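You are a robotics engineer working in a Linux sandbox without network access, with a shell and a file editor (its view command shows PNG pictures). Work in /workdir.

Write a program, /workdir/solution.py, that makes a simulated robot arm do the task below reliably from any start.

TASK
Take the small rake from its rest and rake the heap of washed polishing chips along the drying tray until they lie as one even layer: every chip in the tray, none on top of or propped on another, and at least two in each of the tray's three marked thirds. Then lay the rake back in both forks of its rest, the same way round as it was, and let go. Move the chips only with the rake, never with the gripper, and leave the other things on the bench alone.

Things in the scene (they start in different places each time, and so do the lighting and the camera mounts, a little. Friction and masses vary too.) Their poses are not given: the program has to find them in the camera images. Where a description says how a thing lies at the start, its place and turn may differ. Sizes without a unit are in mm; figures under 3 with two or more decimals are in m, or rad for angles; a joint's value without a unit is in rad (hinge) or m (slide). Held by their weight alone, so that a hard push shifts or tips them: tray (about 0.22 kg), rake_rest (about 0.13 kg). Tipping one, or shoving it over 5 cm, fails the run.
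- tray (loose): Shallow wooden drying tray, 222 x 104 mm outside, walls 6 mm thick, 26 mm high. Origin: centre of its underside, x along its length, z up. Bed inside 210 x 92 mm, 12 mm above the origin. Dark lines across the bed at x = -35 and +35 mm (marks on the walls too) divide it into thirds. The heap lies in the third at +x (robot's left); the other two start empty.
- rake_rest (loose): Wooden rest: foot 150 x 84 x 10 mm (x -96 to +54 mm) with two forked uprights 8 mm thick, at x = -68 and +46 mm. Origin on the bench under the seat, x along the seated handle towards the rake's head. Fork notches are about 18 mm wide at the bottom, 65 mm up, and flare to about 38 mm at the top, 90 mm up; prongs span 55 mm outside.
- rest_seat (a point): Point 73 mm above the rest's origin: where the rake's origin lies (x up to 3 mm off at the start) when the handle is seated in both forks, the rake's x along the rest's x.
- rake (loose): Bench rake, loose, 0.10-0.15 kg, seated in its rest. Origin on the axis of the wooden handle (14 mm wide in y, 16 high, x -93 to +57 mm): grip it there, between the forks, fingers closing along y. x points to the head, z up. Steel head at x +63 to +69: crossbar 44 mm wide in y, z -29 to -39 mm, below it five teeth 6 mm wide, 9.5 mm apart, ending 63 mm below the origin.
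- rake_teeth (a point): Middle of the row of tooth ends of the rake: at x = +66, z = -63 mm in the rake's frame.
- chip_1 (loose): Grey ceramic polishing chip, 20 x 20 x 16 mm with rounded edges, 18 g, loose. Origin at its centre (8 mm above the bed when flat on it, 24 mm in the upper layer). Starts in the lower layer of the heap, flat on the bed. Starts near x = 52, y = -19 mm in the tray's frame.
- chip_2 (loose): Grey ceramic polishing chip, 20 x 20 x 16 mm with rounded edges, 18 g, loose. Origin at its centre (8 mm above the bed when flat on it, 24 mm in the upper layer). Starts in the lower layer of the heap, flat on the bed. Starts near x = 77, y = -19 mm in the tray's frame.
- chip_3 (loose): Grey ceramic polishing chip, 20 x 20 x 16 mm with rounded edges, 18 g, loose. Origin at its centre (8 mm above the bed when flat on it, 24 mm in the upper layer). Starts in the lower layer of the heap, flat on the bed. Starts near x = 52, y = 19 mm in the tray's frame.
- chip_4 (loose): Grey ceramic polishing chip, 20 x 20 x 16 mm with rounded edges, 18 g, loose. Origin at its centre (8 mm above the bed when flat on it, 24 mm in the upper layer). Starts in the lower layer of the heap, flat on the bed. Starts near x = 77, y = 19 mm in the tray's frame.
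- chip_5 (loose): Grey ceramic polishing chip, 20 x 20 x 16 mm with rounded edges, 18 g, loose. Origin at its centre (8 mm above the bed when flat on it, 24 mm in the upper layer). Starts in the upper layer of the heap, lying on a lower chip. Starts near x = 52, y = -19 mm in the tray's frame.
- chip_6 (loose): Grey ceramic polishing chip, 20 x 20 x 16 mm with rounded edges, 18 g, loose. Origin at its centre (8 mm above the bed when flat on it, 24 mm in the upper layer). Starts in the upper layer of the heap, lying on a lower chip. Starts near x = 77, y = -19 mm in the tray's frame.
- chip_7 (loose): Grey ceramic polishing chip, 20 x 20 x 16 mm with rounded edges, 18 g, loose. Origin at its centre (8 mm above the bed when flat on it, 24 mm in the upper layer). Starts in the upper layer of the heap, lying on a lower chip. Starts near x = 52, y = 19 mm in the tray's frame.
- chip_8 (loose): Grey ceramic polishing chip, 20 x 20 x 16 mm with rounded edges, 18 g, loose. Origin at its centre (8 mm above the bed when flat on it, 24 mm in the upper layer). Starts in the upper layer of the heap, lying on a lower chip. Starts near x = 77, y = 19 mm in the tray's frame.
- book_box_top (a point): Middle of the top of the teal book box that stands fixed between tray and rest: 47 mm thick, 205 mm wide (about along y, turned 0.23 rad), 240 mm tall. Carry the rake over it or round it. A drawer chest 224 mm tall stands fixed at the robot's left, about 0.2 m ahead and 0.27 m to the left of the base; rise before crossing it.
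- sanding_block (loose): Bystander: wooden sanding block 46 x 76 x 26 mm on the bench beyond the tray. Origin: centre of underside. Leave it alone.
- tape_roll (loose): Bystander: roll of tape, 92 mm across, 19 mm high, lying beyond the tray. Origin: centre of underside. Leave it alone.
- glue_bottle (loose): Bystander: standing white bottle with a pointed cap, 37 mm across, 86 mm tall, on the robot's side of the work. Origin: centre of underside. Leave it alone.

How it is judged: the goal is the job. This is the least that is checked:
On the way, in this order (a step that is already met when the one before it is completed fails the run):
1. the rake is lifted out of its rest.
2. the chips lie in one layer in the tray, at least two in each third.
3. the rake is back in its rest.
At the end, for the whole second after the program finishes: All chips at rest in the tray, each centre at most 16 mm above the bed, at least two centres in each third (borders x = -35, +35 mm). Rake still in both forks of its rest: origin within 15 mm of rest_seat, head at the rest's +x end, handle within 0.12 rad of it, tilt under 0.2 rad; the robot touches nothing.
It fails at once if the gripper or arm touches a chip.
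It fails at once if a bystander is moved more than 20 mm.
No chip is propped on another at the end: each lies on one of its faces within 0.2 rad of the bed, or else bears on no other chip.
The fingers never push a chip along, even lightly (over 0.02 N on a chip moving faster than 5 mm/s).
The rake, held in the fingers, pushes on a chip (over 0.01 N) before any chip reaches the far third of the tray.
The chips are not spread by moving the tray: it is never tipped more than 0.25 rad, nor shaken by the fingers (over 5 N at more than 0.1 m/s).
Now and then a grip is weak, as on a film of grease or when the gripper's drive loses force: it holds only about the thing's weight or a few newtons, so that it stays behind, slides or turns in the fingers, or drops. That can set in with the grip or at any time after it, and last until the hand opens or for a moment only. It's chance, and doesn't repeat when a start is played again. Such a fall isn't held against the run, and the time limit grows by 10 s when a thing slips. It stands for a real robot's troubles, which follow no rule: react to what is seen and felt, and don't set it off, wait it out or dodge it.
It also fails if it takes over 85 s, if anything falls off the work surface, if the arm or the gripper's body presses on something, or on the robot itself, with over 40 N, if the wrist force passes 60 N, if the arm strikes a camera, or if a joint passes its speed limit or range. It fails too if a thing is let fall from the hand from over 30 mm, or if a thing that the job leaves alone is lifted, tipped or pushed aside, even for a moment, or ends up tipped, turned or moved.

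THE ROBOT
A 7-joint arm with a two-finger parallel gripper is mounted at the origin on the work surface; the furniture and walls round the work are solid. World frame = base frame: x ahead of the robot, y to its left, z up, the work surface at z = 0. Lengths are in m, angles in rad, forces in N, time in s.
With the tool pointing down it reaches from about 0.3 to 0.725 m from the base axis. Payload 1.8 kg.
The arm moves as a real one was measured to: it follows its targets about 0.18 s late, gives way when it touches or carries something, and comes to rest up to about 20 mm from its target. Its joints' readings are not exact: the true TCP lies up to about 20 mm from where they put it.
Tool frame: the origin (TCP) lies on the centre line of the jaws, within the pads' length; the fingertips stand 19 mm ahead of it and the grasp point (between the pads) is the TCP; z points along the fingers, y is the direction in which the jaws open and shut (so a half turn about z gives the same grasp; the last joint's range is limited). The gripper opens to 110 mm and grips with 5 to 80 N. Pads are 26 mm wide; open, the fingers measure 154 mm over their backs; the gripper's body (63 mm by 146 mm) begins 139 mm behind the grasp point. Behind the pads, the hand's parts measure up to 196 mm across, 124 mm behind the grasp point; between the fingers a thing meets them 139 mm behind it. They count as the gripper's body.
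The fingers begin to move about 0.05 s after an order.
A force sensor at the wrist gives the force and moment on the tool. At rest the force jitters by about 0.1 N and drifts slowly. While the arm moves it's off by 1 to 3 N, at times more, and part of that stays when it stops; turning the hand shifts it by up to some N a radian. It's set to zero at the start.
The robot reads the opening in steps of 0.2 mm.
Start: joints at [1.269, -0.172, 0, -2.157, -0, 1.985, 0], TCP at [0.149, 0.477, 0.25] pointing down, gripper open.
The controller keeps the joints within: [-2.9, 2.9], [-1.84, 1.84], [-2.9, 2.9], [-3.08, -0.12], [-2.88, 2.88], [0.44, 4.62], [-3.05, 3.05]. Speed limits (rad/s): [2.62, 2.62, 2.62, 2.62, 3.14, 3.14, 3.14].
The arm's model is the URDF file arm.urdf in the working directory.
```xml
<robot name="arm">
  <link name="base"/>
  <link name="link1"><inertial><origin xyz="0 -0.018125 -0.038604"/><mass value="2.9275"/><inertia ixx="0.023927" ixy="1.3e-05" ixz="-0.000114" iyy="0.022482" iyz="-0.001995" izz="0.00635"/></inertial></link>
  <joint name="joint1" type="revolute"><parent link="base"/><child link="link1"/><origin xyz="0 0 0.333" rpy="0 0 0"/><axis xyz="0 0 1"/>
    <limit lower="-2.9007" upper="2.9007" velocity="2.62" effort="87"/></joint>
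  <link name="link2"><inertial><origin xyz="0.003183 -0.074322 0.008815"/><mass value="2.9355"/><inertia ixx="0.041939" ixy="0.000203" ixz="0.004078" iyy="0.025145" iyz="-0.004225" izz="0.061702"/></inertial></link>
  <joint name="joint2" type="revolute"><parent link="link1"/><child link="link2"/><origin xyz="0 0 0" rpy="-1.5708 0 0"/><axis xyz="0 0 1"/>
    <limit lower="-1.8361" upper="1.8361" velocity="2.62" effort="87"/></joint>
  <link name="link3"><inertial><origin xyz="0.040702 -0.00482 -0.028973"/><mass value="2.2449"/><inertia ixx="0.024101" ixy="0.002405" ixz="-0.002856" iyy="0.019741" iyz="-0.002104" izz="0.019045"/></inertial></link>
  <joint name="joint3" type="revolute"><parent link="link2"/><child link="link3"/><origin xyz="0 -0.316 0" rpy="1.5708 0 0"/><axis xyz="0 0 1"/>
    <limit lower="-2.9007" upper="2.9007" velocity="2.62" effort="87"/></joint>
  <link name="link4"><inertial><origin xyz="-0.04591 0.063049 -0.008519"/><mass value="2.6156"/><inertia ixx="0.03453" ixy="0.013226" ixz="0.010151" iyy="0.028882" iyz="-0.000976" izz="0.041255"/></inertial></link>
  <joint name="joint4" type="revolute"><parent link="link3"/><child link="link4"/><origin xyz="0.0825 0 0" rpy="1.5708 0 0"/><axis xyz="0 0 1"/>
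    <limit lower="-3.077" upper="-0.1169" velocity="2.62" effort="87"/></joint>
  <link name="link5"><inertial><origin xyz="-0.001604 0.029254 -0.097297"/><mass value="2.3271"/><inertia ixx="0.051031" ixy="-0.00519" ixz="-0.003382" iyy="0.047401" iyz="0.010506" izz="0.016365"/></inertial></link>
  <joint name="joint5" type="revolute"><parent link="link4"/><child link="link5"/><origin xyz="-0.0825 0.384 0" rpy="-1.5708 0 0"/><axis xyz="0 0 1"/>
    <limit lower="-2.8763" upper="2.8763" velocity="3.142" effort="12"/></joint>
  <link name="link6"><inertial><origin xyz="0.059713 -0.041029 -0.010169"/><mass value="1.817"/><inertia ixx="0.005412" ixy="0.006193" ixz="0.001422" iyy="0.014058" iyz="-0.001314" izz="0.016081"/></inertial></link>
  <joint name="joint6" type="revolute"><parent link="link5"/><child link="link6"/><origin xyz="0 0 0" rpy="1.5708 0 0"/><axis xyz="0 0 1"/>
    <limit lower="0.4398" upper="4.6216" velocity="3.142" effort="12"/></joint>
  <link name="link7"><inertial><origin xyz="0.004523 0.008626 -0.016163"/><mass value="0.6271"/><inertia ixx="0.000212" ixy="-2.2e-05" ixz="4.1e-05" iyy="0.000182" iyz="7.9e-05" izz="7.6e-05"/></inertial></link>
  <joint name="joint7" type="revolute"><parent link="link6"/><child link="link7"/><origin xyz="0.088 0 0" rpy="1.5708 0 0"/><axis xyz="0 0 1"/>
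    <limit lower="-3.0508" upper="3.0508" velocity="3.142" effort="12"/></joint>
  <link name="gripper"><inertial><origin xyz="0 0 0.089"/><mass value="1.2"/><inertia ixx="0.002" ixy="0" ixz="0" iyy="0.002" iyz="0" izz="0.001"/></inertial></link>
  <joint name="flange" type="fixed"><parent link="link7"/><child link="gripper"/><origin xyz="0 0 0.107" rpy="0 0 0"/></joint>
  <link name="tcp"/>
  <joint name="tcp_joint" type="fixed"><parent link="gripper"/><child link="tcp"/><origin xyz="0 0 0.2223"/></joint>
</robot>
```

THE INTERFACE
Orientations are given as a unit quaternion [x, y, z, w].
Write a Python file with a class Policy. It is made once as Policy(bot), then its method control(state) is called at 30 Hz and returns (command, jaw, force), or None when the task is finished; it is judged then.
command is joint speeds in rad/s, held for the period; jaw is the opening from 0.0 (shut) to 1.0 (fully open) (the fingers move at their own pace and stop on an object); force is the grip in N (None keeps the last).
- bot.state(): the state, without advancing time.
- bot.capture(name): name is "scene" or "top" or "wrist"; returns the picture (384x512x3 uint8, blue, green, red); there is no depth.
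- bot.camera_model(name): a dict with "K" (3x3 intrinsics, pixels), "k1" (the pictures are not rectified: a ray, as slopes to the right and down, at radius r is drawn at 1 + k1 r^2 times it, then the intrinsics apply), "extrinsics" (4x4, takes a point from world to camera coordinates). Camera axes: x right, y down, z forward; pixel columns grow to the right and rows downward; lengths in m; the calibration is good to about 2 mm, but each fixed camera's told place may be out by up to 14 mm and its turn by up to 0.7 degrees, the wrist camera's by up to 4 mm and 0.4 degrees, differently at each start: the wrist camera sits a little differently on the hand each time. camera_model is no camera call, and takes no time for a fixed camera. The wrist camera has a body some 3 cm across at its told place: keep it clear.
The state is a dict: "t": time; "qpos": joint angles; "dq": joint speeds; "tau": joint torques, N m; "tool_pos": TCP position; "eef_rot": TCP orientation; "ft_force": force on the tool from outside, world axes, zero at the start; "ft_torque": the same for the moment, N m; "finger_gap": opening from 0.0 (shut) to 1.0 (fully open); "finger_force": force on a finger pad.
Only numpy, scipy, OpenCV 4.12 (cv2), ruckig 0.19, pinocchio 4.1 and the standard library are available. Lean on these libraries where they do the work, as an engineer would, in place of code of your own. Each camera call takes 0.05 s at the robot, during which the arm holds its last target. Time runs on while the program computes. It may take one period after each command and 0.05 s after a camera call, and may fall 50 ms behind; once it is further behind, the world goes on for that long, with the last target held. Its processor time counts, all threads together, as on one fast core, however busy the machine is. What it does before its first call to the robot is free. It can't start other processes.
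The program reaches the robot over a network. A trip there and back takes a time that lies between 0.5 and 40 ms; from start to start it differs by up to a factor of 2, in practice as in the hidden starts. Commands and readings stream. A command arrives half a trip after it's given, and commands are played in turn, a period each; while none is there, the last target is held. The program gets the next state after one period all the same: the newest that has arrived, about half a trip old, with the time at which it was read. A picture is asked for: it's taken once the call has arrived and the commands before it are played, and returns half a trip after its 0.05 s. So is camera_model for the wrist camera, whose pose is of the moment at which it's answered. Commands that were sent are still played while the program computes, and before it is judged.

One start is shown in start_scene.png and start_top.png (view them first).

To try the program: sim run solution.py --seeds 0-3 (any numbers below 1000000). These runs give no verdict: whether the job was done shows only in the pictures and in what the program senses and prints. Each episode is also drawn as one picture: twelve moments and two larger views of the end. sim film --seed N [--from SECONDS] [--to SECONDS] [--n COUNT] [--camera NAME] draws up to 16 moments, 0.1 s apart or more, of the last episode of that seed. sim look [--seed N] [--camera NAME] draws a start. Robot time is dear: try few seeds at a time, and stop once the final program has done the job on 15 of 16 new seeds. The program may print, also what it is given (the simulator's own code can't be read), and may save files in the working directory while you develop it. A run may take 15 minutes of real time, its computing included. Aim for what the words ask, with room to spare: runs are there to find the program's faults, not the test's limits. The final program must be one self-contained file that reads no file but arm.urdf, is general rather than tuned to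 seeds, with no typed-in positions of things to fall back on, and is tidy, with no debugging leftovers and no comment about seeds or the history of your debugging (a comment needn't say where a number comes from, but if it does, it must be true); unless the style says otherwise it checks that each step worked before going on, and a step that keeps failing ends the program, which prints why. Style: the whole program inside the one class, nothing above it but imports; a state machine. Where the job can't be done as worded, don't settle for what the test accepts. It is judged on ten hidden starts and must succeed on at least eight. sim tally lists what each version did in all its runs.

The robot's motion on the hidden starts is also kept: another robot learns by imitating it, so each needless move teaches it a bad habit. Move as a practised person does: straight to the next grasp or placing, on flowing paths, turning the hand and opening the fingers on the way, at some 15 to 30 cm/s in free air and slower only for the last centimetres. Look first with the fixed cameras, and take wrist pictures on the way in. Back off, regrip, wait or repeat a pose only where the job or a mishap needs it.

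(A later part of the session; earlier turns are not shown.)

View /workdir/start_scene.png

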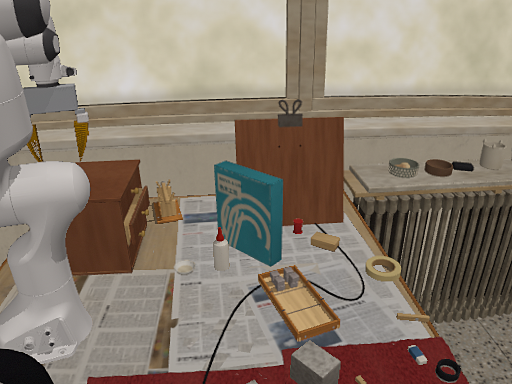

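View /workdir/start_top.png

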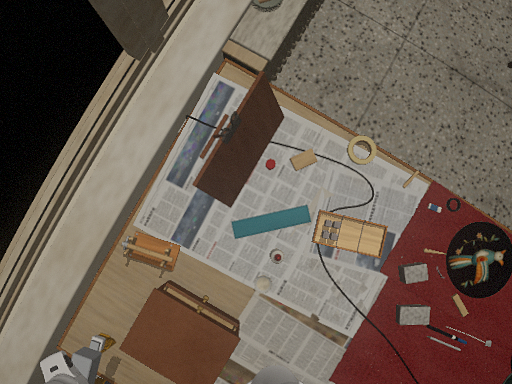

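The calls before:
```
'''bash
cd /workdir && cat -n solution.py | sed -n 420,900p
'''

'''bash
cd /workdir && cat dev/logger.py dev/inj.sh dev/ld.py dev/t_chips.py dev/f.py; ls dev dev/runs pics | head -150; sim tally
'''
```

```text
   420	            i, j = np.round((body[:, :2].T + self.MAP_REACH) / self.MAP_STEP).astype(int)
   421	            beside_sill, above_sill = self.sill_distance - camera @ self.sill_normal, camera[2] - self.SILL_HEIGHT
   422	            clearance = min(np.maximum(self.chest_distance[i, j], body[:, 2] - self.CHEST_HEIGHT).min(),
   423	                            self.sill_distance - (body @ self.sill_normal).max(),
   424	                            np.hypot(max(beside_sill, 0), max(above_sill, 0)) - 0.015)
   425	            return min(clearance, margin) - 0.03 * abs(posture[0]) - 0.005 * abs(posture[1])
   426	        self.posture = max(product((0.0, 0.04, -0.04, 0.08, -0.08, 0.11, -0.11), np.arange(2, -9, -1) * 0.05), key=merit)
   427	
   428	    def off_sill(self):
   429	        """A shift away from the sill, for the rake's head and the fingers to pass its edge with room."""
   430	        room = self.sill_distance - (self.corners(*self.RAKE_PARTS[-1]) @ self.sill_normal).max()
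   431	        return self.pose(*-self.rest[:3, :3] @ self.sill_normal * np.clip(0.04 - room, 0, 0.035))
   432	
   433	    def lean(self, stroke):
   434	        """The least roll of the hand that keeps its body clear of the box during a stroke."""
   435	        def merit(roll):
   436	            hands = [np.linalg.inv(self.box_by_tray) @ self.teeth_at(x, stroke.lane, h, roll) for x, h in stroke.path]
   437	            return min(self.box_clearance(np.array([self.apply(T, self.HAND_BODY) for T in hands])), 0.018) - 0.01 * abs(roll)
   438	        return max((0.0, 0.04, -0.04, 0.08, -0.08, 0.12, -0.12), key=merit)
   439	
   440	    def route_to(self, goal):
   441	        """An arch that rises, crosses and sinks, as low as the box allows, and does not swing out beyond the box."""
   442	        start, goal = self.carrot, self.vector(goal)
   443	        middle = (start + goal) / 2
   444	        middle[0] = min(middle[0], self.box[0, 3])
   445	        held = np.eye(4) if self.held is None else self.held
   446	        carried = np.vstack([self.HAND_BODY, *(self.apply(held, self.corners(*part)) for part in self.RAKE_PARTS)])
   447	        rise, sink = (self.vector(self.off_sill() @ self.matrix(end)) if np.linalg.norm(end[:2] - self.rest[:2, 3]) < 0.08
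   448	                      else end for end in (start, goal))
   449	        routes = []
   450	        for top in np.arange(max(start[2], goal[2]), 0.44, 0.015):
   451	            route = self.curve([start, *(self.at_height(p, top) for p in (rise, rise, middle, sink, sink)), goal],
   452	                               0.2 if self.weak_for > 0 else 0.29)
   453	            clearance = self.box_clearance(np.array([self.apply(np.linalg.inv(self.box) @ T, carried) for T, _ in route]))
   454	            routes.append((clearance - 0.1 * top, top, route))
   455	            if clearance > 0.04:
   456	                return route
   457	        return max(routes)[-1]
   458	
   459	    def grip_pose(self):
   460	        return self.rake @ self.pose(x=self.GRIP_X, roll=self.posture[0]) @ self.pose(pitch=self.posture[1])
   461	
   462	    def above_grip(self, height):
   463	        return self.pose(z=height) @ self.grip_pose()
   464	
   465	    def viewpoint(self, height):
   466	        """Above the grip, and so far back along the leaning hand's axis that the rest shows ahead of the fingers."""
   467	        back = (height + self.SEAT) * np.tan(self.posture[1]) - 0.008
   468	        return self.pose(*self.rake[:3, 0] * back) @ self.above_grip(height)
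   469	
   470	    def seat_pose(self, ahead=0.0):
   471	        """The hand's pose that seats the held rake; the hand pitches, within bounds, to make up for a slip."""
   472	        x, _, z = np.linalg.inv(self.held)[:3, 3]
   473	        pitch = self.posture[1] + np.clip(-self.vector(self.held)[4] - self.posture[1], -0.3, 0.2)
   474	        seat = self.level(self.rest) @ self.pose(z=self.SEAT, roll=self.posture[0])
   475	        return seat @ self.pose(np.clip(x, -0.045, 0.025) + ahead, 0, z, pitch=pitch)
   476	
   477	    def hook(self):
   478	        """How far ahead to come down for the teeth of a drooping rake to pass outside the front fork."""
   479	        reach = self.apply(self.pose(pitch=self.posture[1]) @ self.held, self.TEETH)[0]
   480	        return np.clip(0.062 - np.linalg.inv(self.held)[0, 3] - reach, 0.0, 0.05)
   481	
   482	    def tray_frame(self):
   483	        return self.level(self.tray)
   484	
   485	    def teeth_at(self, x, y, height, roll=0.0):
   486	        """The hand's pose in the tray's frame that puts the teeth's ends at a place above the bed."""
   487	        pitch = self.pose(pitch=self.posture[1])
   488	        held = np.linalg.inv(self.pose(x=self.GRIP_X) @ pitch) if self.held is None else self.held
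   489	        return self.pose(x, y, self.BED + height, roll) @ pitch @ self.pose(*-self.apply(held, self.TEETH))
   490	
   491	    def teeth_in_tray(self):
   492	        hand = np.linalg.inv(self.tray_frame()) @ self.matrix(self.carrot)
   493	        return self.apply(hand @ self.held, self.TEETH) - (0, 0, self.BED)
   494	
   495	    # ------------------------------------------------------------------ motion
   496	
   497	    def follow(self, route, frame=None, guard=None):
   498	        """Lead the carrot through (pose, speed) pairs. The hand trails it smoothly, so routes flow into each other."""
   499	        spare = self.DT
   500	        for pose, speed in route:
   501	            while True:
   502	                goal = self.vector(pose if frame is None else frame() @ pose)
   503	                step = goal - self.carrot
   504	                need = max(np.linalg.norm(step[:3]) / speed, np.linalg.norm(step[3:]) / 1.2)
   505	                if need <= spare:
   506	                    self.carrot, spare = goal, spare - need
   507	                    break
   508	                self.carrot = self.carrot + step * spare / need
   509	                yield from self.tick(guard)
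   510	                spare = self.DT
   511	        yield from self.tick(guard)
   512	
   513	    def tick(self, guard=None):
   514	        """Let one period pass, feeling the hold. With a guard, break off to that state if the hand is pushed on."""
   515	        yield
   516	        if self.held is not None:
   517	            self.feel_hold()
   518	        if guard is None:
   519	            self.free_force = self.free_force + 0.15 * (self.state["ft_force"] - self.free_force)
   520	        elif np.linalg.norm(self.state["ft_force"] - self.free_force) > 6.0:
   521	            raise self.Mishap(guard)
   522	
   523	    def wait(self, seconds, guard=None):
   524	        yield from self.until(lambda: False, seconds, guard)
   525	
   526	    def until(self, condition, seconds, guard=None):
   527	        for _ in range(round(seconds / self.DT)):
   528	            if condition():
   529	                return
   530	            yield from self.tick(guard)
   531	
   532	    def arrive(self, tolerance, guard=None):
   533	        yield from self.until(lambda: np.linalg.norm(self.hand()[:3, 3] - self.carrot[:3]) < tolerance, 0.8, guard)
   534	
   535	    def while_rising(self, job):
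   536	        """Do a long computation a piece each period, while the hand goes on rising."""
   537	        while True:
   538	            try:
   539	                next(job)
   540	            except StopIteration as end:
   541	                return end.value
   542	            self.carrot = self.at_height(self.carrot, self.carrot[2] + 0.17 * self.DT)
   543	            yield from self.tick()
   544	
   545	    def halt(self):
   546	        """Make the place where the hand now is its goal."""
   547	        self.carrot = self.vector(self.hand())
   548	        self.trail = deque([self.carrot] * 11, maxlen=11)
   549	        self.free_force = np.array(self.state["ft_force"])
   550	
   551	    def curve(self, controls, speed):
   552	        points = BPoly(np.array(controls)[:, None], [0, 1])(np.linspace(0, 1, 25)[1:])
   553	        return [(self.matrix(p), speed) for p in points]
   554	
   555	    def servo(self):
   556	        """Joint speeds that make the soft arm follow the smoothed carrot, its friction and load allowed for."""
   557	        self.trail.append(self.carrot)
   558	        weights = np.hanning(len(self.trail) + 2)[1:-1]
   559	        now = self.state["t"]
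   560	        if now > self.ref_log[-1][0] + 0.001:
   561	            self.advance_reference(min(now - self.ref_log[-1][0], 1.0), now)
   562	        self.q_plan = self.solve(self.matrix(weights @ np.array(self.trail) / weights.sum()), self.q_plan)
   563	        ddq = self.advance_reference(self.DT, now + self.DT)
   564	        times, references = zip(*self.ref_log)
   565	        expected, earlier = np.array([np.interp(now - self.DELAY - np.array([0, self.DT]), times, joint)
   566	                                      for joint in np.transpose(references)]).T
   567	        self.q_expected = expected
   568	        error = np.clip(expected - self.state["qpos"], -0.02, 0.02)
   569	        speed_error = np.clip((expected - earlier) / self.DT - self.state["dq"], -0.1, 0.1)
   570	
   571	        J = self.jacobian(self.q_ref, "gripper")
   572	        stiffness = self.JOINT_STIFFNESS + J.T @ self.FLANGE_STIFFNESS @ J
   573	        damping = self.JOINT_DAMPING + J.T @ self.FLANGE_DAMPING @ J
   574	        self.play = np.clip(self.play + (self.dq_ref + error) * self.DT / 0.0005, -1, 1)
   575	        self.trim = np.clip(self.trim + 0.8 * stiffness @ error * self.DT, -2 * self.FRICTION, 2 * self.FRICTION)
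   576	        load = 1.0 if self.held is None else 2.2
   577	        torque = (pin.crba(self.model, self.data, self.q_ref) @ ddq + damping @ self.dq_ref
   578	                  + self.FRICTION * self.play + load * J[2] + self.trim)
   579	        target = self.q_ref + np.linalg.solve(stiffness, torque) + 0.8 * error + 0.06 * speed_error
   580	        speed = np.clip((target - self.q_sent) / self.DT, -1.8, 1.8)
   581	        self.q_sent = self.q_sent + speed * self.DT
   582	        return speed
   583	
   584	    def advance_reference(self, seconds, time):
   585	        """Move the reference after the plan with about the arm's own lag; returns its acceleration."""
   586	        steps = int(np.ceil(seconds / 0.005))
   587	        for _ in range(steps):
   588	            ddq = (self.q_plan - self.q_ref - 0.12 * self.dq_ref) / 0.007
   589	            self.dq_ref = self.dq_ref + seconds / steps * ddq
   590	            self.q_ref = self.q_ref + seconds / steps * self.dq_ref
   591	        self.ref_log.append((time, self.q_ref))
   592	        return ddq
   593	
   594	    def solve(self, goal, q):
   595	        """Inverse kinematics, with the redundant third joint left where it is."""
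   596	        for _ in range(3):
   597	            hand = self.hand(q)
   598	            error = np.r_[goal[:3, 3] - hand[:3, 3], pin.log3(goal[:3, :3] @ hand[:3, :3].T)]
   599	            J = self.jacobian(q, "tcp") * (1, 1, 0, 1, 1, 1, 1)
   600	            q = q + J.T @ np.linalg.solve(J @ J.T + 1e-4 * np.eye(6), error)
   601	        return np.clip(q, self.model.lowerPositionLimit + 0.06, self.model.upperPositionLimit - 0.06)
   602	
   603	    def jacobian(self, q, frame):
   604	        return pin.computeFrameJacobian(self.model, self.data, q, self.model.getFrameId(frame), pin.LOCAL_WORLD_ALIGNED)
   605	
   606	    def hand(self, q=None):
   607	        pin.framesForwardKinematics(self.model, self.data, np.array(self.state["qpos"] if q is None else q))
   608	        return self.data.oMf[self.model.getFrameId("tcp")].homogeneous * (1, -1, -1, 1)
   609	
   610	    def gap(self):
   611	        return self.state["finger_gap"] * self.JAW_SPAN
   612	
   613	    # ------------------------------------------------------------------ finding tray and rest
   614	
   615	    def find(self, view, evidence, height, turns, patches):
   616	        """Best place on the bench for a pattern of nested (x, half length, half width, weight) rectangles."""
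   617	        step = 0.005
   618	        X, Y = np.mgrid[0.15:0.9:step, -0.6:0.7:step]
   619	        plan = self.sample(np.clip(evidence, 0, 1), self.project(view, np.dstack([X, Y, np.full_like(X, height)])))
   620	        n = int(np.hypot(*patches[0][1:3]) / step) + 1
   621	        U, V = np.mgrid[-n:n + 1, -n:n + 1] * step
   622	        best, pose = 0.4, None
   623	        for turn in turns:
   624	            u, v = U * np.cos(turn) + V * np.sin(turn), V * np.cos(turn) - U * np.sin(turn)
   625	            kernel = np.zeros_like(u)
   626	            for x, half_x, half_y, weight in patches:
   627	                cover = np.clip((half_x - abs(u - x)) / step + 0.5, 0, 1) * np.clip((half_y - abs(v)) / step + 0.5, 0, 1)
   628	                kernel += cover * (weight - kernel)
   629	            plus, minus = np.maximum(kernel, 0), np.maximum(-kernel, 0)
   630	            score = cv2.matchTemplate(plan, (plus / plus.sum() - minus / minus.sum()).astype(np.float32), cv2.TM_CCORR)
   631	            i, j = np.unravel_index(score.argmax(), score.shape)
   632	            if score[i, j] > best:
   633	                best, pose = score[i, j], self.pose(X[i + n, j + n], Y[i + n, j + n], yaw=turn)
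   634	        return pose
   635	
   636	    def find_furniture(self, view, warm, thin):
   637	        """Map, in the rest's frame, what could stop the hand there: the window sill and tall brown things like the chest."""
   638	        X, Y = np.mgrid[-self.MAP_REACH:self.MAP_REACH:self.MAP_STEP, -self.MAP_REACH:self.MAP_REACH:self.MAP_STEP]
   639	
   640	        def plan(image, z):
   641	            return self.sample(image, self.project(view, self.apply(self.rest, np.dstack([X, Y, np.full_like(X, z)]))))
   642	        brown = (cv2.blur(warm, (2, 2)) > 0.18).astype(np.uint8)
   643	        brown &= cv2.dilate(cv2.erode(brown, np.ones((7, 7))), np.ones((13, 13)))  # thin things are dropped
   644	        brown[self.paint(0 * brown, view, self.apply(self.rest, self.corners((-0.11, -0.055, 0), (0.07, 0.055, 0.03)))) > 0] = 0
   645	        footprint = plan(cv2.dilate(brown, np.ones((5, 5))), 0.0) & plan(brown, self.CHEST_HEIGHT)  # an upright thing is seen at both heights
   646	        self.chest_distance = self.MAP_STEP * np.minimum(cv2.distanceTransform(1 - footprint, cv2.DIST_L2, 5), 100)
   647	
   648	        trim = (plan(thin, 0.0) > 0.1) & (plan(view.image, 0.0).max(2) > 35)  # the strip along the bench's back edge
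   649	        lines = []
   650	        for angle in np.arange(-1.1, 1.1, 0.015):
   651	            votes, bins = np.histogram(X[trim] * np.cos(angle) + Y[trim] * np.sin(angle), np.arange(0.06, self.MAP_REACH, 0.002))
   652	            votes = np.convolve(votes, (1, 2, 3, 2, 1), "same")
   653	            lines.append((votes.max(), angle, bins[votes.argmax()]))
   654	        _, angle, distance = max(lines)
< truncated lines 236-252 >
...f.rest_edges, (0.03, 0.03, 0.02, 0.002, 0.002, 0.2), search)
   672	        self.rest = self.rest if rest is None else rest
   673	        return rest is not None
   674	
   675	    def locate_handle(self, view):
   676	        """Measure the rake where it lies in its rest. True if it is there."""
   677	        rake = self.fit(view, self.level(self.rest) @ self.pose(z=self.SEAT), self.handle_edges,
   678	                        (0.02, 0.02, 0.0002, 0.002, 0.002, 0.03), reaches=(14, 4, 3))
   679	        self.rake = self.rake if rake is None else self.level(rake)
   680	        return rake is not None
   681	
   682	    def locate_tray(self, search=False):
   683	        """Measure the tray by the wrist camera. Returns the view, or None if the tray is not seen well enough."""
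   684	        view = self.look("wrist")
   685	        self.check_hold(view)
   686	        view.tray = self.fit(view, self.tray, self.tray_edges, (0.03, 0.03, 0.02, 0.005, 0.005, 0.2), search)
   687	        if view.tray is None:
   688	            return None
   689	        self.tray = view.tray
   690	        return view
   691	
   692	    def side_views(self):
   693	        """The scene camera's view of the tray, which shows the chips' heights; none if the tray is not found in it."""
   694	        view = self.look("scene")
   695	        on_bench = self.matrix(self.at_height(self.vector(self.tray_frame()), 0.0))
   696	        view.tray = self.fit(view, on_bench, self.tray_edges, (0.03, 0.03, 0.005, 0.005, 0.005, 0.2), True, (3, 2, 2))
   697	        return [] if view.tray is None else [view]
   698	
   699	    @staticmethod
   700	    def edge(start, end, warmer, spacing=0.004):
   701	        """Points along a straight edge, each with the edge's direction and a point on its warmer side."""
   702	        run = np.subtract(end, start)
   703	        points = np.linspace(start, end, int(np.linalg.norm(run) / spacing) + 1)
   704	        return np.stack([points, np.broadcast_to(run / np.linalg.norm(run), points.shape), points + warmer], 1)
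   705	
   706	    def outline(self, low, high, eye):
   707	        """The edges on the silhouette of a box that is warmer than its surroundings."""
   708	        low, high, edges = np.array(low), np.array(high), []
   709	        for axis in range(3):
   710	            a, b = (axis + 1) % 3, (axis + 2) % 3
   711	            for (at_a, faces_a), (at_b, faces_b) in product(*(((low[k], eye[k] < low[k]), (high[k], eye[k] > high[k]))
   712	                                                              for k in (a, b))):
   713	                if faces_a != faces_b:
   714	                    ends = np.zeros((2, 3))
   715	                    ends[:, axis], ends[:, a], ends[:, b] = (low[axis] + 0.004, high[axis] - 0.004), at_a, at_b
   716	                    edges.append(self.edge(*ends, (low + high) / 2 - ends.mean(0), 0.004 if axis else 0.005))
   717	        return edges
   718	
   719	    def rest_edges(self, eye):
   720	        foot = np.vstack(self.outline((-0.096, -0.042, 0), (0.054, 0.042, 0.010), eye))
   721	        return foot[(abs(foot[:, 0, 1]) > 0.030) | ((foot[:, 0, 0] > 0) & (abs(foot[:, 0, 1]) > 0.014))]
   722	
   723	    def handle_edges(self, eye):
   724	        sides = [self.edge((-0.025, y, 0.002), (0.028, y, 0.002), (0, y, 0)) for y in (-0.007, 0.007)]
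   725	        half = np.array([0, 0.003, 0])
   726	        return np.vstack(sides + [self.edge(self.FERRULE - half, self.FERRULE + half, (-0.003, 0, 0), 0.0007)])
   727	
   728	    def tray_edges(self, eye):
   729	        edges = self.outline((-0.111, -0.052, 0), (0.111, 0.052, 0.025), eye)
   730	        for side in (-1, 1):
   731	            z = self.BED if side * eye[0] < 0.105 else 0.025
   732	            edges.append(self.edge((side * 0.105, -0.040, z), (side * 0.105, 0.040, z), (side * 0.003, 0, 0)))
   733	            z = self.BED if side * eye[1] < 0.046 else 0.025
   734	            edges.append(self.edge((-0.099, side * 0.046, z), (0.099, side * 0.046, z), (0, side * 0.003, 0), 0.005))
   735	            for x in (side * 0.0012 - self.BORDER, side * 0.0012 + self.BORDER):
   736	                edges.append(self.edge((x, -0.040, self.BED), (x, 0.040, self.BED), (side * 0.003, 0, 0), 0.008))
   737	        return np.vstack(edges)
   738	
   739	    def edge_pixels(self, view, pose, edges):
   740	        """Where edge points are drawn, and their normals in the picture, which point to the warmer side."""
   741	        at = self.project(view, self.apply(pose, edges[:, 0]))
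   742	        along = self.project(view, self.apply(pose, edges[:, 0] + 0.001 * edges[:, 1])) - at
   743	        normal = along[:, ::-1] * (1, -1) / np.linalg.norm(along, axis=1, keepdims=True)
   744	        warmer = self.project(view, self.apply(pose, edges[:, 2])) - at
   745	        return at, normal * np.sign((warmer * normal).sum(1, keepdims=True))
   746	
   747	    def search_nearby(self, view, pose, model, hidden):
   748	        """The best match of a model's edges within a few centimetres of a pose."""
   749	        warm = cv2.blur(self.warmth(view.image), (3, 3))
   750	        warm[hidden > 0] = np.nan
   751	        shifts = np.mgrid[-12:13, -12:13, :1].reshape(3, -1).T * 0.0035
   752	        moves = self.project(view, pose[:3, 3] + shifts) - self.project(view, pose[:3, 3])
   753	        edges = model(np.linalg.inv(view.T @ pose)[:3, 3])
   754	        found = []
   755	        for turn in (-0.05, 0, 0.05):
   756	            at, normal = self.edge_pixels(view, pose @ self.pose(yaw=turn), edges)
   757	            at = at + moves[:, None]
   758	            step = self.sample(warm, at + 2.5 * normal) - self.sample(warm, at - 2.5 * normal)
   759	            score = np.nan_to_num(np.clip(step, -0.02, 0.1) - 0.035).sum(1)
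   760	            found.append((score.max(), self.pose(*shifts[score.argmax()]) @ pose @ self.pose(yaw=turn)))
   761	        return max(found, key=lambda f: f[0])[1]
   762	
   763	    def fit(self, view, pose, model, spread, search=False, reaches=(7, 4, 3)):
   764	        """Fit a model's edges to the picture. None unless edges both along and across the thing bear the pose out."""
   765	        hidden = self.hidden(view)
   766	        if search:
   767	            pose = self.search_nearby(view, pose, model, hidden)
   768	        image, change = view.image.astype(np.float32), np.zeros(6)
   769	        for reach in reaches:
   770	            current = pose @ self.matrix(change)
   771	            edges = model(np.linalg.inv(view.T @ current)[:3, 3])
   772	            at, normal = self.edge_pixels(view, current, edges)
   773	            shown = self.sample(hidden, at[None])[0] == 0
   774	            if shown.sum() < 12:
   775	                return None
   776	            edges, at, normal = edges[shown], at[shown], normal[shown]
   777	            found, clear = self.find_steps(image, at, normal, reach)
   778	
   779	            def misses(x):
   780	                drawn = self.project(view, self.apply(pose @ self.matrix(x), edges[:, 0]))
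   781	                return np.r_[np.where(clear, ((drawn - found) * normal).sum(1), 99), 2 * x / spread]
   782	
   783	            for _ in range(3):
   784	                miss = misses(change)
   785	                J = np.array([misses(change + d) - miss for d in 1e-5 * np.eye(6)]).T / 1e-5
   786	                weight = np.r_[1 / (1 + (4 * miss[:-6] / reach) ** 2), np.ones(6)]
   787	                change = change - np.linalg.solve(J.T * weight @ J, J.T * weight @ miss)
   788	        hit, across = abs(misses(change)[:-6]) < 1.4, edges[:, 1, 1] != 0
   789	        self.dbg = (hit[across].sum(), across.sum(), hit[~across].sum(), (~across).sum())
   790	        if hit[across].sum() < max(5, 0.3 * across.sum()) or hit[~across].sum() < max(8, 0.35 * (~across).sum()):
   791	            return None
   792	        return pose @ self.matrix(change)
   793	
   794	    def find_steps(self, image, at, normal, reach):
   795	        """The strongest rise in warmth along each normal, placed where the two sides' colours mix evenly."""
   796	        offsets = np.arange(-reach - 2.5, reach + 2.6, 0.5)
   797	        colour = self.sample(image, at[:, None] + normal[:, None] * offsets[:, None])
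   798	        warm = self.warmth(colour)
   799	        rise = warm[:, 7:-3] - warm[:, 3:-7]
   800	        rows, k = np.arange(len(at))[:, None], rise.argmax(1)[:, None]
   801	        window = colour[rows, k + np.arange(11)]
   802	        middle = self.warmth((window[:, 0] + window[:, -1]) / 2)[:, None]
   803	        above = np.clip((self.warmth(window) - middle) / np.maximum(rise[rows, k] / 4, 0.005) + 0.5, 0, 1).sum(1)
   804	        return at + normal * (offsets[k[:, 0] + 10] + 0.25 - 0.5 * above)[:, None], rise.max(1) > 0.025
   805	
   806	    # ------------------------------------------------------------------ the rake in the hand
   807	
   808	    def close_on(self, rake):
   809	        """Shut the fingers and note how the rake lies in them. False if they did not get the handle."""
   810	        self.jaw = 0.0
   811	        yield from self.wait(0.2)
   812	        yield from self.until(lambda: self.state["finger_force"] > 0.9 * self.GRIP_FORCE, 0.3)
   813	        view = self.look("wrist")
   814	        if not 0.007 < view.gap < 0.021:
   815	            self.note("the fingers missed the handle")
   816	            return False
   817	        x, _, z, _, pitch, _ = self.vector(np.linalg.inv(view.hand) @ rake)
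   818	        self.held = self.pose(x, 0, z, pitch=pitch)
   819	        self.held = self.held @ self.pose(x=self.ferrule_shift(view))
   820	        self.held_gap, self.ferrule, self.weak_for, self.slips = view.gap, 0.0, 0.0, 0
   821	        return True
   822	
   823	    def feel_hold(self):
   824	        """Watch the fingers' gap and force."""
   825	        if self.gap() < 0.004:
   826	            raise self.Mishap("lost")
   827	        weak = self.state["finger_force"] < 0.5 * self.GRIP_FORCE
   828	        self.weak_for = self.weak_for + self.DT if weak else 0.0
   829	        if self.weak_for > 0.35:
   830	            self.give_up_hold()
   831	        elif not weak and abs(self.gap() - self.held_gap) > 0.0012:
   832	            self.check_hold(self.look("wrist"))
   833	
   834	    def give_up_hold(self):
   835	        if self.phase not in self.HOMEWARD:
   836	            raise self.Mishap("retreat")
   837	
   838	    def check_hold(self, view):
   839	        """See whether the rake has moved in the fingers. One small slip is allowed for; more, and it is regripped."""
   840	        if view.gap < 0.004:
   841	            raise self.Mishap("lost")
   842	        self.held_gap = view.gap
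   843	        if abs(self.ferrule_shift(view) - self.ferrule) < 0.0007:
   844	            return
   845	        before, self.held = self.held, self.match_held(view)
   846	        self.ferrule = self.ferrule_shift(view)
   847	        moved = np.linalg.norm(self.apply(self.held, self.TEETH) - self.apply(before, self.TEETH))
   848	        self.note(f"the rake slipped in the fingers, its teeth by {1000 * moved:.0f} mm")
   849	        self.slips += moved > 0.004
   850	        turned, slid = self.vector(self.held)[4] + self.posture[1], np.linalg.inv(self.held)[2, 3]
   851	        if self.slips > 1 or abs(turned) > 0.25 or slid > 0.010:
   852	            self.give_up_hold()
   853	
   854	    def ferrule_shift(self, view):
   855	        """How far along the handle the ferrule's edge is seen from where it should be."""
   856	        along = np.arange(0.012, -0.012, -0.00025)
   857	        line = self.project(view, self.apply(view.hand @ self.held, self.FERRULE + np.outer(along, (1, 0, 0))))
   858	        strip = self.sample(view.image.astype(np.float32), line + np.outer(range(-3, 4), (1, 0))[:, None])
   859	        warm = self.warmth(strip.mean(0))
   860	        rise = warm[8:] - warm[:-8]
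   861	        return np.average(along[4:-4], weights=np.maximum(rise - 0.6 * rise.max(), 0) + 1e-9)
   862	
   863	    def match_held(self, view):
   864	        """The rake's pose in the hand after it has slid (x, z) or turned (pitch) between the pads."""
   865	        hidden = self.hidden(view, rake=False)
   866	
   867	        def poses(slips):
   868	            return self.matrices(slips @ np.eye(6)[[0, 2, 4]]) @ self.held
   869	
   870	        def score(slips):
   871	            return self.rake_match(view, view.hand @ poses(slips), hidden) - abs(slips) @ (5.0, 4.0, 0.03)
   872	        grid = np.array(list(product((-0.008, -0.004, -0.002, 0, 0.002, 0.004, 0.008), (0, -0.006, -0.012, -0.02),
   873	                                     np.arange(-0.9, 0.91, 0.05))))
   874	        best, _ = self.climb(score, grid[score(grid).argmax()], np.array([0.001, 0.002, 0.03]))
   875	        return poses(best[None])[0]
   876	
   877	    def climb(self, score, start, step, rounds=5, size=100):
   878	        """Random local search with a shrinking step. Returns the best point and its score."""
   879	        for _ in range(rounds):
   880	            tried = start + step * np.vstack([0 * start, self.random.standard_normal((size, len(start)))])
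   881	            scores = score(tried)
   882	            start, step = tried[scores.argmax()], 0.7 * step
   883	        return start, scores.max()
   884	
   885	    def rake_match(self, view, poses, hidden):
   886	        """How well the picture shows the rake, as rods of wood and steel, in each pose: up to 1 for a perfect match."""
   887	        rods = [((-0.085, 0, 0), (0.045, 0, 0), 0.007, 12), ((0.052, 0, 0), (0.058, 0, 0), 0.0085, 3),
   888	                ((0.066, -0.020, -0.032), (0.066, -0.010, -0.032), 0.003, 5),
   889	                ((0.066, 0.010, -0.032), (0.066, 0.020, -0.032), 0.003, 5)]
   890	        # Each feature: a point, the rod's direction there, the edge's distance, and which way it lies (across, along).
   891	        features = [(*point, *np.subtract(end, start), radius, side, 0) for start, end, radius, count in rods
   892	                    for point in np.linspace(start, end, count) for side in (-1, 1)]
   893	        features += [(0.066, y, -0.060, 0, 0, -1, 0.003, 0, 1) for y in np.linspace(-0.019, 0.019, 5)]
   894	        features += [(0.066, y, -0.052, 0, 0, -1, 0.003, side, 0) for y in (-0.019, 0.019) for side in (-1, 1)]
   895	        features += [(x, y, -0.032, 0, y, 0, 0, 0, 1) for x in (0.065, 0.066, 0.067) for y in (-0.022, 0.022)]
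   896	        features += [(0.050, y, 0.009, -1, 0, 0, 0, 0, 1) for y in np.linspace(-0.003, 0.003, 8)]
   897	        features += [(-0.093, y, 0, -1, 0, 0, 0, 0, 1) for y in (-0.002, 0.002)]
   898	        features = np.array(features)
   899	        points, axes, (radius, across, along) = features[:, :3], features[:, 3:6], features[:, 6:].T[..., None]
   900	        turn = poses[:, :3, :3].transpose(0, 2, 1)
```

```text


import pickle, os, traceback, zlib
_Base = Policy
class Policy(_Base):
    def __init__(s, bot):
        np.set_printoptions(precision=4, suppress=True, linewidth=200)
        s._id = '%03x' % (zlib.crc32(bot.camera_model('top')['extrinsics'].tobytes()) % 4096); s._f = open(f'dev/runs/{s._id}.pkl', 'wb'); print('RUN', s._id)
        s._ph = None; s._line = []
        super().__init__(bot)
    def look(s, name):
        v = super().look(name)
        pickle.dump(('pic', s.state['t'], v, {k: getattr(s, k, None) for k in ('tray', 'rest', 'held', 'phase', 'rake', 'box')}), s._f)
        return v
    def fit(s, view, pose, model, *a, **k):
        s.dbg = None; r = super().fit(view, pose, model, *a, **k)
        if r is None or VERBOSE: print('  fit', round(s.state['t'], 2), s.phase, view.name, model.__name__, None if r is None else s.vector(r), np.array(s.dbg))
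        return r
    def faults(s, chips):
        o = np.argsort(-chips[:, 0]); print('  chips %.1f' % s.state['t'], ' '.join('(%.0f,%.0f,%s g%.0f)'%(c[0]*1e3,c[1]*1e3,'P' if c[5] else 'T%.1f,%.1f'%tuple(c[3:5]) if c[3:5].any() else 'f' if c[8]<.009 else 'e',k) for c,k in zip(chips[o],s.gains[o])))
        return super().faults(chips)
    def control(s, st):
        try: r = super().control(st)
        except Exception: print(traceback.format_exc()); r = None
        if s.phase != s._ph: s._ph = s.phase; s._line.append('%s@%.1f' % (s.phase, st['t']))
        pickle.dump(('st', st, getattr(s, 'q_expected', s.q_sent).copy(), s.q_sent.copy(), s.carrot.copy(), s.phase), s._f)
        if r is None:
            print(' '.join(s._line)); s.look('top'); s.look('scene'); s._f.flush()
        return r
VERBOSE = 0
rm -rf dev/slot; mkdir dev/slot; (cat solution.py dev/logger.py dev/inject.py; echo "PLAN=$2") > dev/try.py; sim run dev/try.py --seeds $1
import pickle,numpy as np,cv2,pinocchio as pin
np.set_printoptions(precision=4,suppress=True,linewidth=220)
def load(i):
    f=open(f'/workdir/dev/runs/{i}.pkl','rb');st=[];pics=[]
    while True:
        try:r=pickle.load(f)
        except Exception:break
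        (st if r[0]=='st' else pics).append(r[1:])
    return st,pics
def bare(Policy):
    P=Policy.__new__(Policy);cv2.setNumThreads(1)
    P.model = pin.buildModelFromUrdf("/workdir/arm.urdf");P.data=P.model.createData();P.tcp=P.model.getFrameId('tcp');return P
def sheet(ims,n,fn='/tmp/a.png'):
    ims=ims+[ims[0]*0]*(-len(ims)%n);cv2.imwrite(fn,np.vstack([np.hstack(ims[i:i+n]) for i in range(0,len(ims),n)]))
import sys,time;sys.path[:0]=['dev','.']
from ld import *; from solution import Policy
P=bare(Policy);out=[]
def drain(g):
    n=0;m=0
    while True:
        t=time.process_time()
        try:next(g);n+=1;m=max(m,time.process_time()-t)
        except StopIteration as e:return e.value,n,m
for r in sys.argv[1:]:
  st,pics=load(r);groups=[];cur=[]
  for p in pics:
    if p[2]['phase']=='inspect':
        cur.append(p)
        if p[1].name=='scene':groups.append(cur);cur=[]
  for g in groups:
    views=[]
    for t,v,i in g:
        P.held=i['held'];T=i['tray']
        if v.name=='scene':T=T.copy();T[2,3]=0
        v.tray=P.fit(v,T,P.tray_edges,(.03,.03,.02 if v.name=='wrist' else .005,.005,.005,.2),v.name=='scene',(7,4,3) if v.name=='wrist' else (3,2,2))
        if v.tray is not None:views.append(v)
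        else:print('no fit',v.name,P.dbg)
    t=time.process_time();(chips,un),n,m=drain(P.find_chips(views));print(r,round(un,3),n,round(m,3),round(time.process_time()-t,2))
    o=np.argsort(-chips[:,0]);print('  ',' '.join('(%.0f,%.0f,%s g%.0f)'%(c[0]*1e3,c[1]*1e3,'P' if c[5] else 'T%.1f,%.1f'%tuple(c[3:5]) if c[3:5].any() else 'f' if c[8]<.009 else 'e',k) for c,k in zip(chips[o],P.gains[o])))
    row=[]
    for v in views:
        c=P.project(v,v.tray[:3,3]+[0,0,.02]);s=(130,260) if v.name=='wrist' else (130,104);im=v.image.copy()
        Y,X=np.nonzero(v.inside);d=np.zeros_like(im);cov=P.chip_cover(v,chips,np.c_[X,Y].astype(float)).max(0);d[Y,X]=np.c_[60+cov*0,cov*195+60,v.chip[Y,X]*195+60]
        for k in(im,d):row.append(cv2.resize(cv2.getRectSubPix(k,s,(c[0],c[1])),(int(s[0]*390/s[1]),390),interpolation=cv2.INTER_CUBIC))
    row=np.hstack(row);out.append(np.pad(row,((0,0),(0,2150-row.shape[1]),(0,0))));cv2.putText(out[-1],r,(5,20),0,.7,(0,0,255),2)
sheet(out,1)
import sys;sys.path[:0]=['dev','.']
from ld import *; from solution import Policy
P=bare(Policy)
st,pics=load(sys.argv[1]);a,b=map(float,sys.argv[2:4]);k=int(sys.argv[4])
for s,qe,qs,c,ph in [x for x in st if a<x[0]['t']<b][::k]:
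    i=min(pics,key=lambda p:abs(p[0]-s['t']-.3))[2];h=P.hand(s['qpos'])
    if ph in('stroke','inspect','blocked') and i['held'] is not None: p=P.apply(np.linalg.inv(P.level(i['tray']))@h@i['held'],P.TEETH)-[0,0,.012]
    else: p=(np.linalg.inv(P.level(i['rest']))@h)[:3,3]
    print('%.2f'%s['t'],ph,(p*1e3).round(1),((h-P.hand(qe))[:3,3]*1e3).round(1),(h[:3,:3].T@s['ft_force']).round(1),(h[:3,:3].T@s['ft_torque']).round(2),round(s['finger_gap']*110,1),round(s['finger_force']))
dev:
a1.py
a2.py
a3.py
a4.py
a5.py
a6.py
a7.py
a8.py
base.py
c.py
clear.py
clear2.py
f.py
inj.sh
inject.py
layouts.npy
ld.py
logger.py
o.py
p0_0.pkl
p1.pkl
pk.py
probe0.py
probe1.py
runs
seq1.py
sill.py
slot
t.py
t_chips.py
t_find.py
t_fit.py
t_furn.py
t_held.py
tn.py
top
try.py
tune.py
tune2.py
tune3.py

dev/runs:
0.pkl
02f.pkl
05f.pkl
1.pkl
13b.pkl
173.pkl
2.pkl
2ae.pkl
348.pkl
39e.pkl
4dc.pkl
60d.pkl
6e8.pkl
792.pkl
83b.pkl
897.pkl
952.pkl
acb.pkl
c02.pkl
c8c.pkl
f3a.pkl
f48.pkl

pics:
film_10_5.png
film_10_6.png
film_10_7.png
film_18_10.png
film_18_11.png
film_18_12.png
film_18_13.png
film_18_14.png
film_18_15.png
film_18_8.png
film_18_9.png
film_22_10.png
film_22_13.png
film_22_28.png
film_22_34.png
film_28_16.png
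film_28_17.png
film_28_18.png
film_28_19.png
film_28_20.png
film_28_21.png
film_2_0.png
film_3_0.png
film_7_1.png
film_7_2.png
film_7_3.png
film_7_4.png
look_1.png
look_10.png
look_11.png
look_12.png
look_13.png
look_14.png
look_15.png
look_16.png
look_17.png
look_18.png
look_19.png
look_2.png
look_20.png
look_21.png
look_22.png
look_23.png
look_24.png
look_25.png
look_26.png
look_27.png
look_28.png
look_29.png
look_3.png
look_30.png
look_31.png
look_32.png
look_33.png
look_34.png
look_35.png
look_36.png
look_37.png
look_38.png
look_39.png
look_4.png
look_40.png
look_41.png
look_42.png
look_43.png
look_44.png
look_45.png
look_46.png
look_47.png
look_48.png
look_49.png
look_5.png
look_50.png
look_51.png
look_52.png
look_53.png
look_54.png
look_55.png
look_56.png
look_57.png
look_58.png
look_59.png
look_6.png
version 1, dev/probe0.py: 1 runs, on seeds 0; peak wrist force 0 N, highest fall 0 mm, largest shift of a thing to be left alone 0 mm
version 2, dev/probe1.py: 1 runs, on seeds 0; peak wrist force 2 N, highest fall 0 mm, largest shift of a thing to be left alone 0 mm
version 3, dev/try.py: 1 runs, on seeds 0; peak wrist force 5 N, highest fall 4 mm, largest shift of a thing to be left alone 0 mm
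version 4, dev/try.py: 4 runs, on seeds 1-4; peak wrist force 4 N, highest fall 6 mm, largest shift of a thing to be left alone 0 mm
version 5, dev/try.py: 3 runs, on seeds 5-7; peak wrist force 7 N, highest fall 5 mm, largest shift of a thing to be left alone 0 mm
version 6, dev/try.py: 8 runs, on seeds 8-15; peak wrist force 33 N, highest fall 5 mm, largest shift of a thing to be left alone 0 mm
version 7, dev/try.py: 4 runs, on seeds 10,13,28,34; peak wrist force 3 N, highest fall 5 mm, largest shift of a thing to be left alone 0 mm
version 8, dev/try.py: 6 runs, on seeds 16-21; peak wrist force 3 N, highest fall 258 mm, largest shift of a thing to be left alone 0 mm
The program as it stands hasn't run.
```

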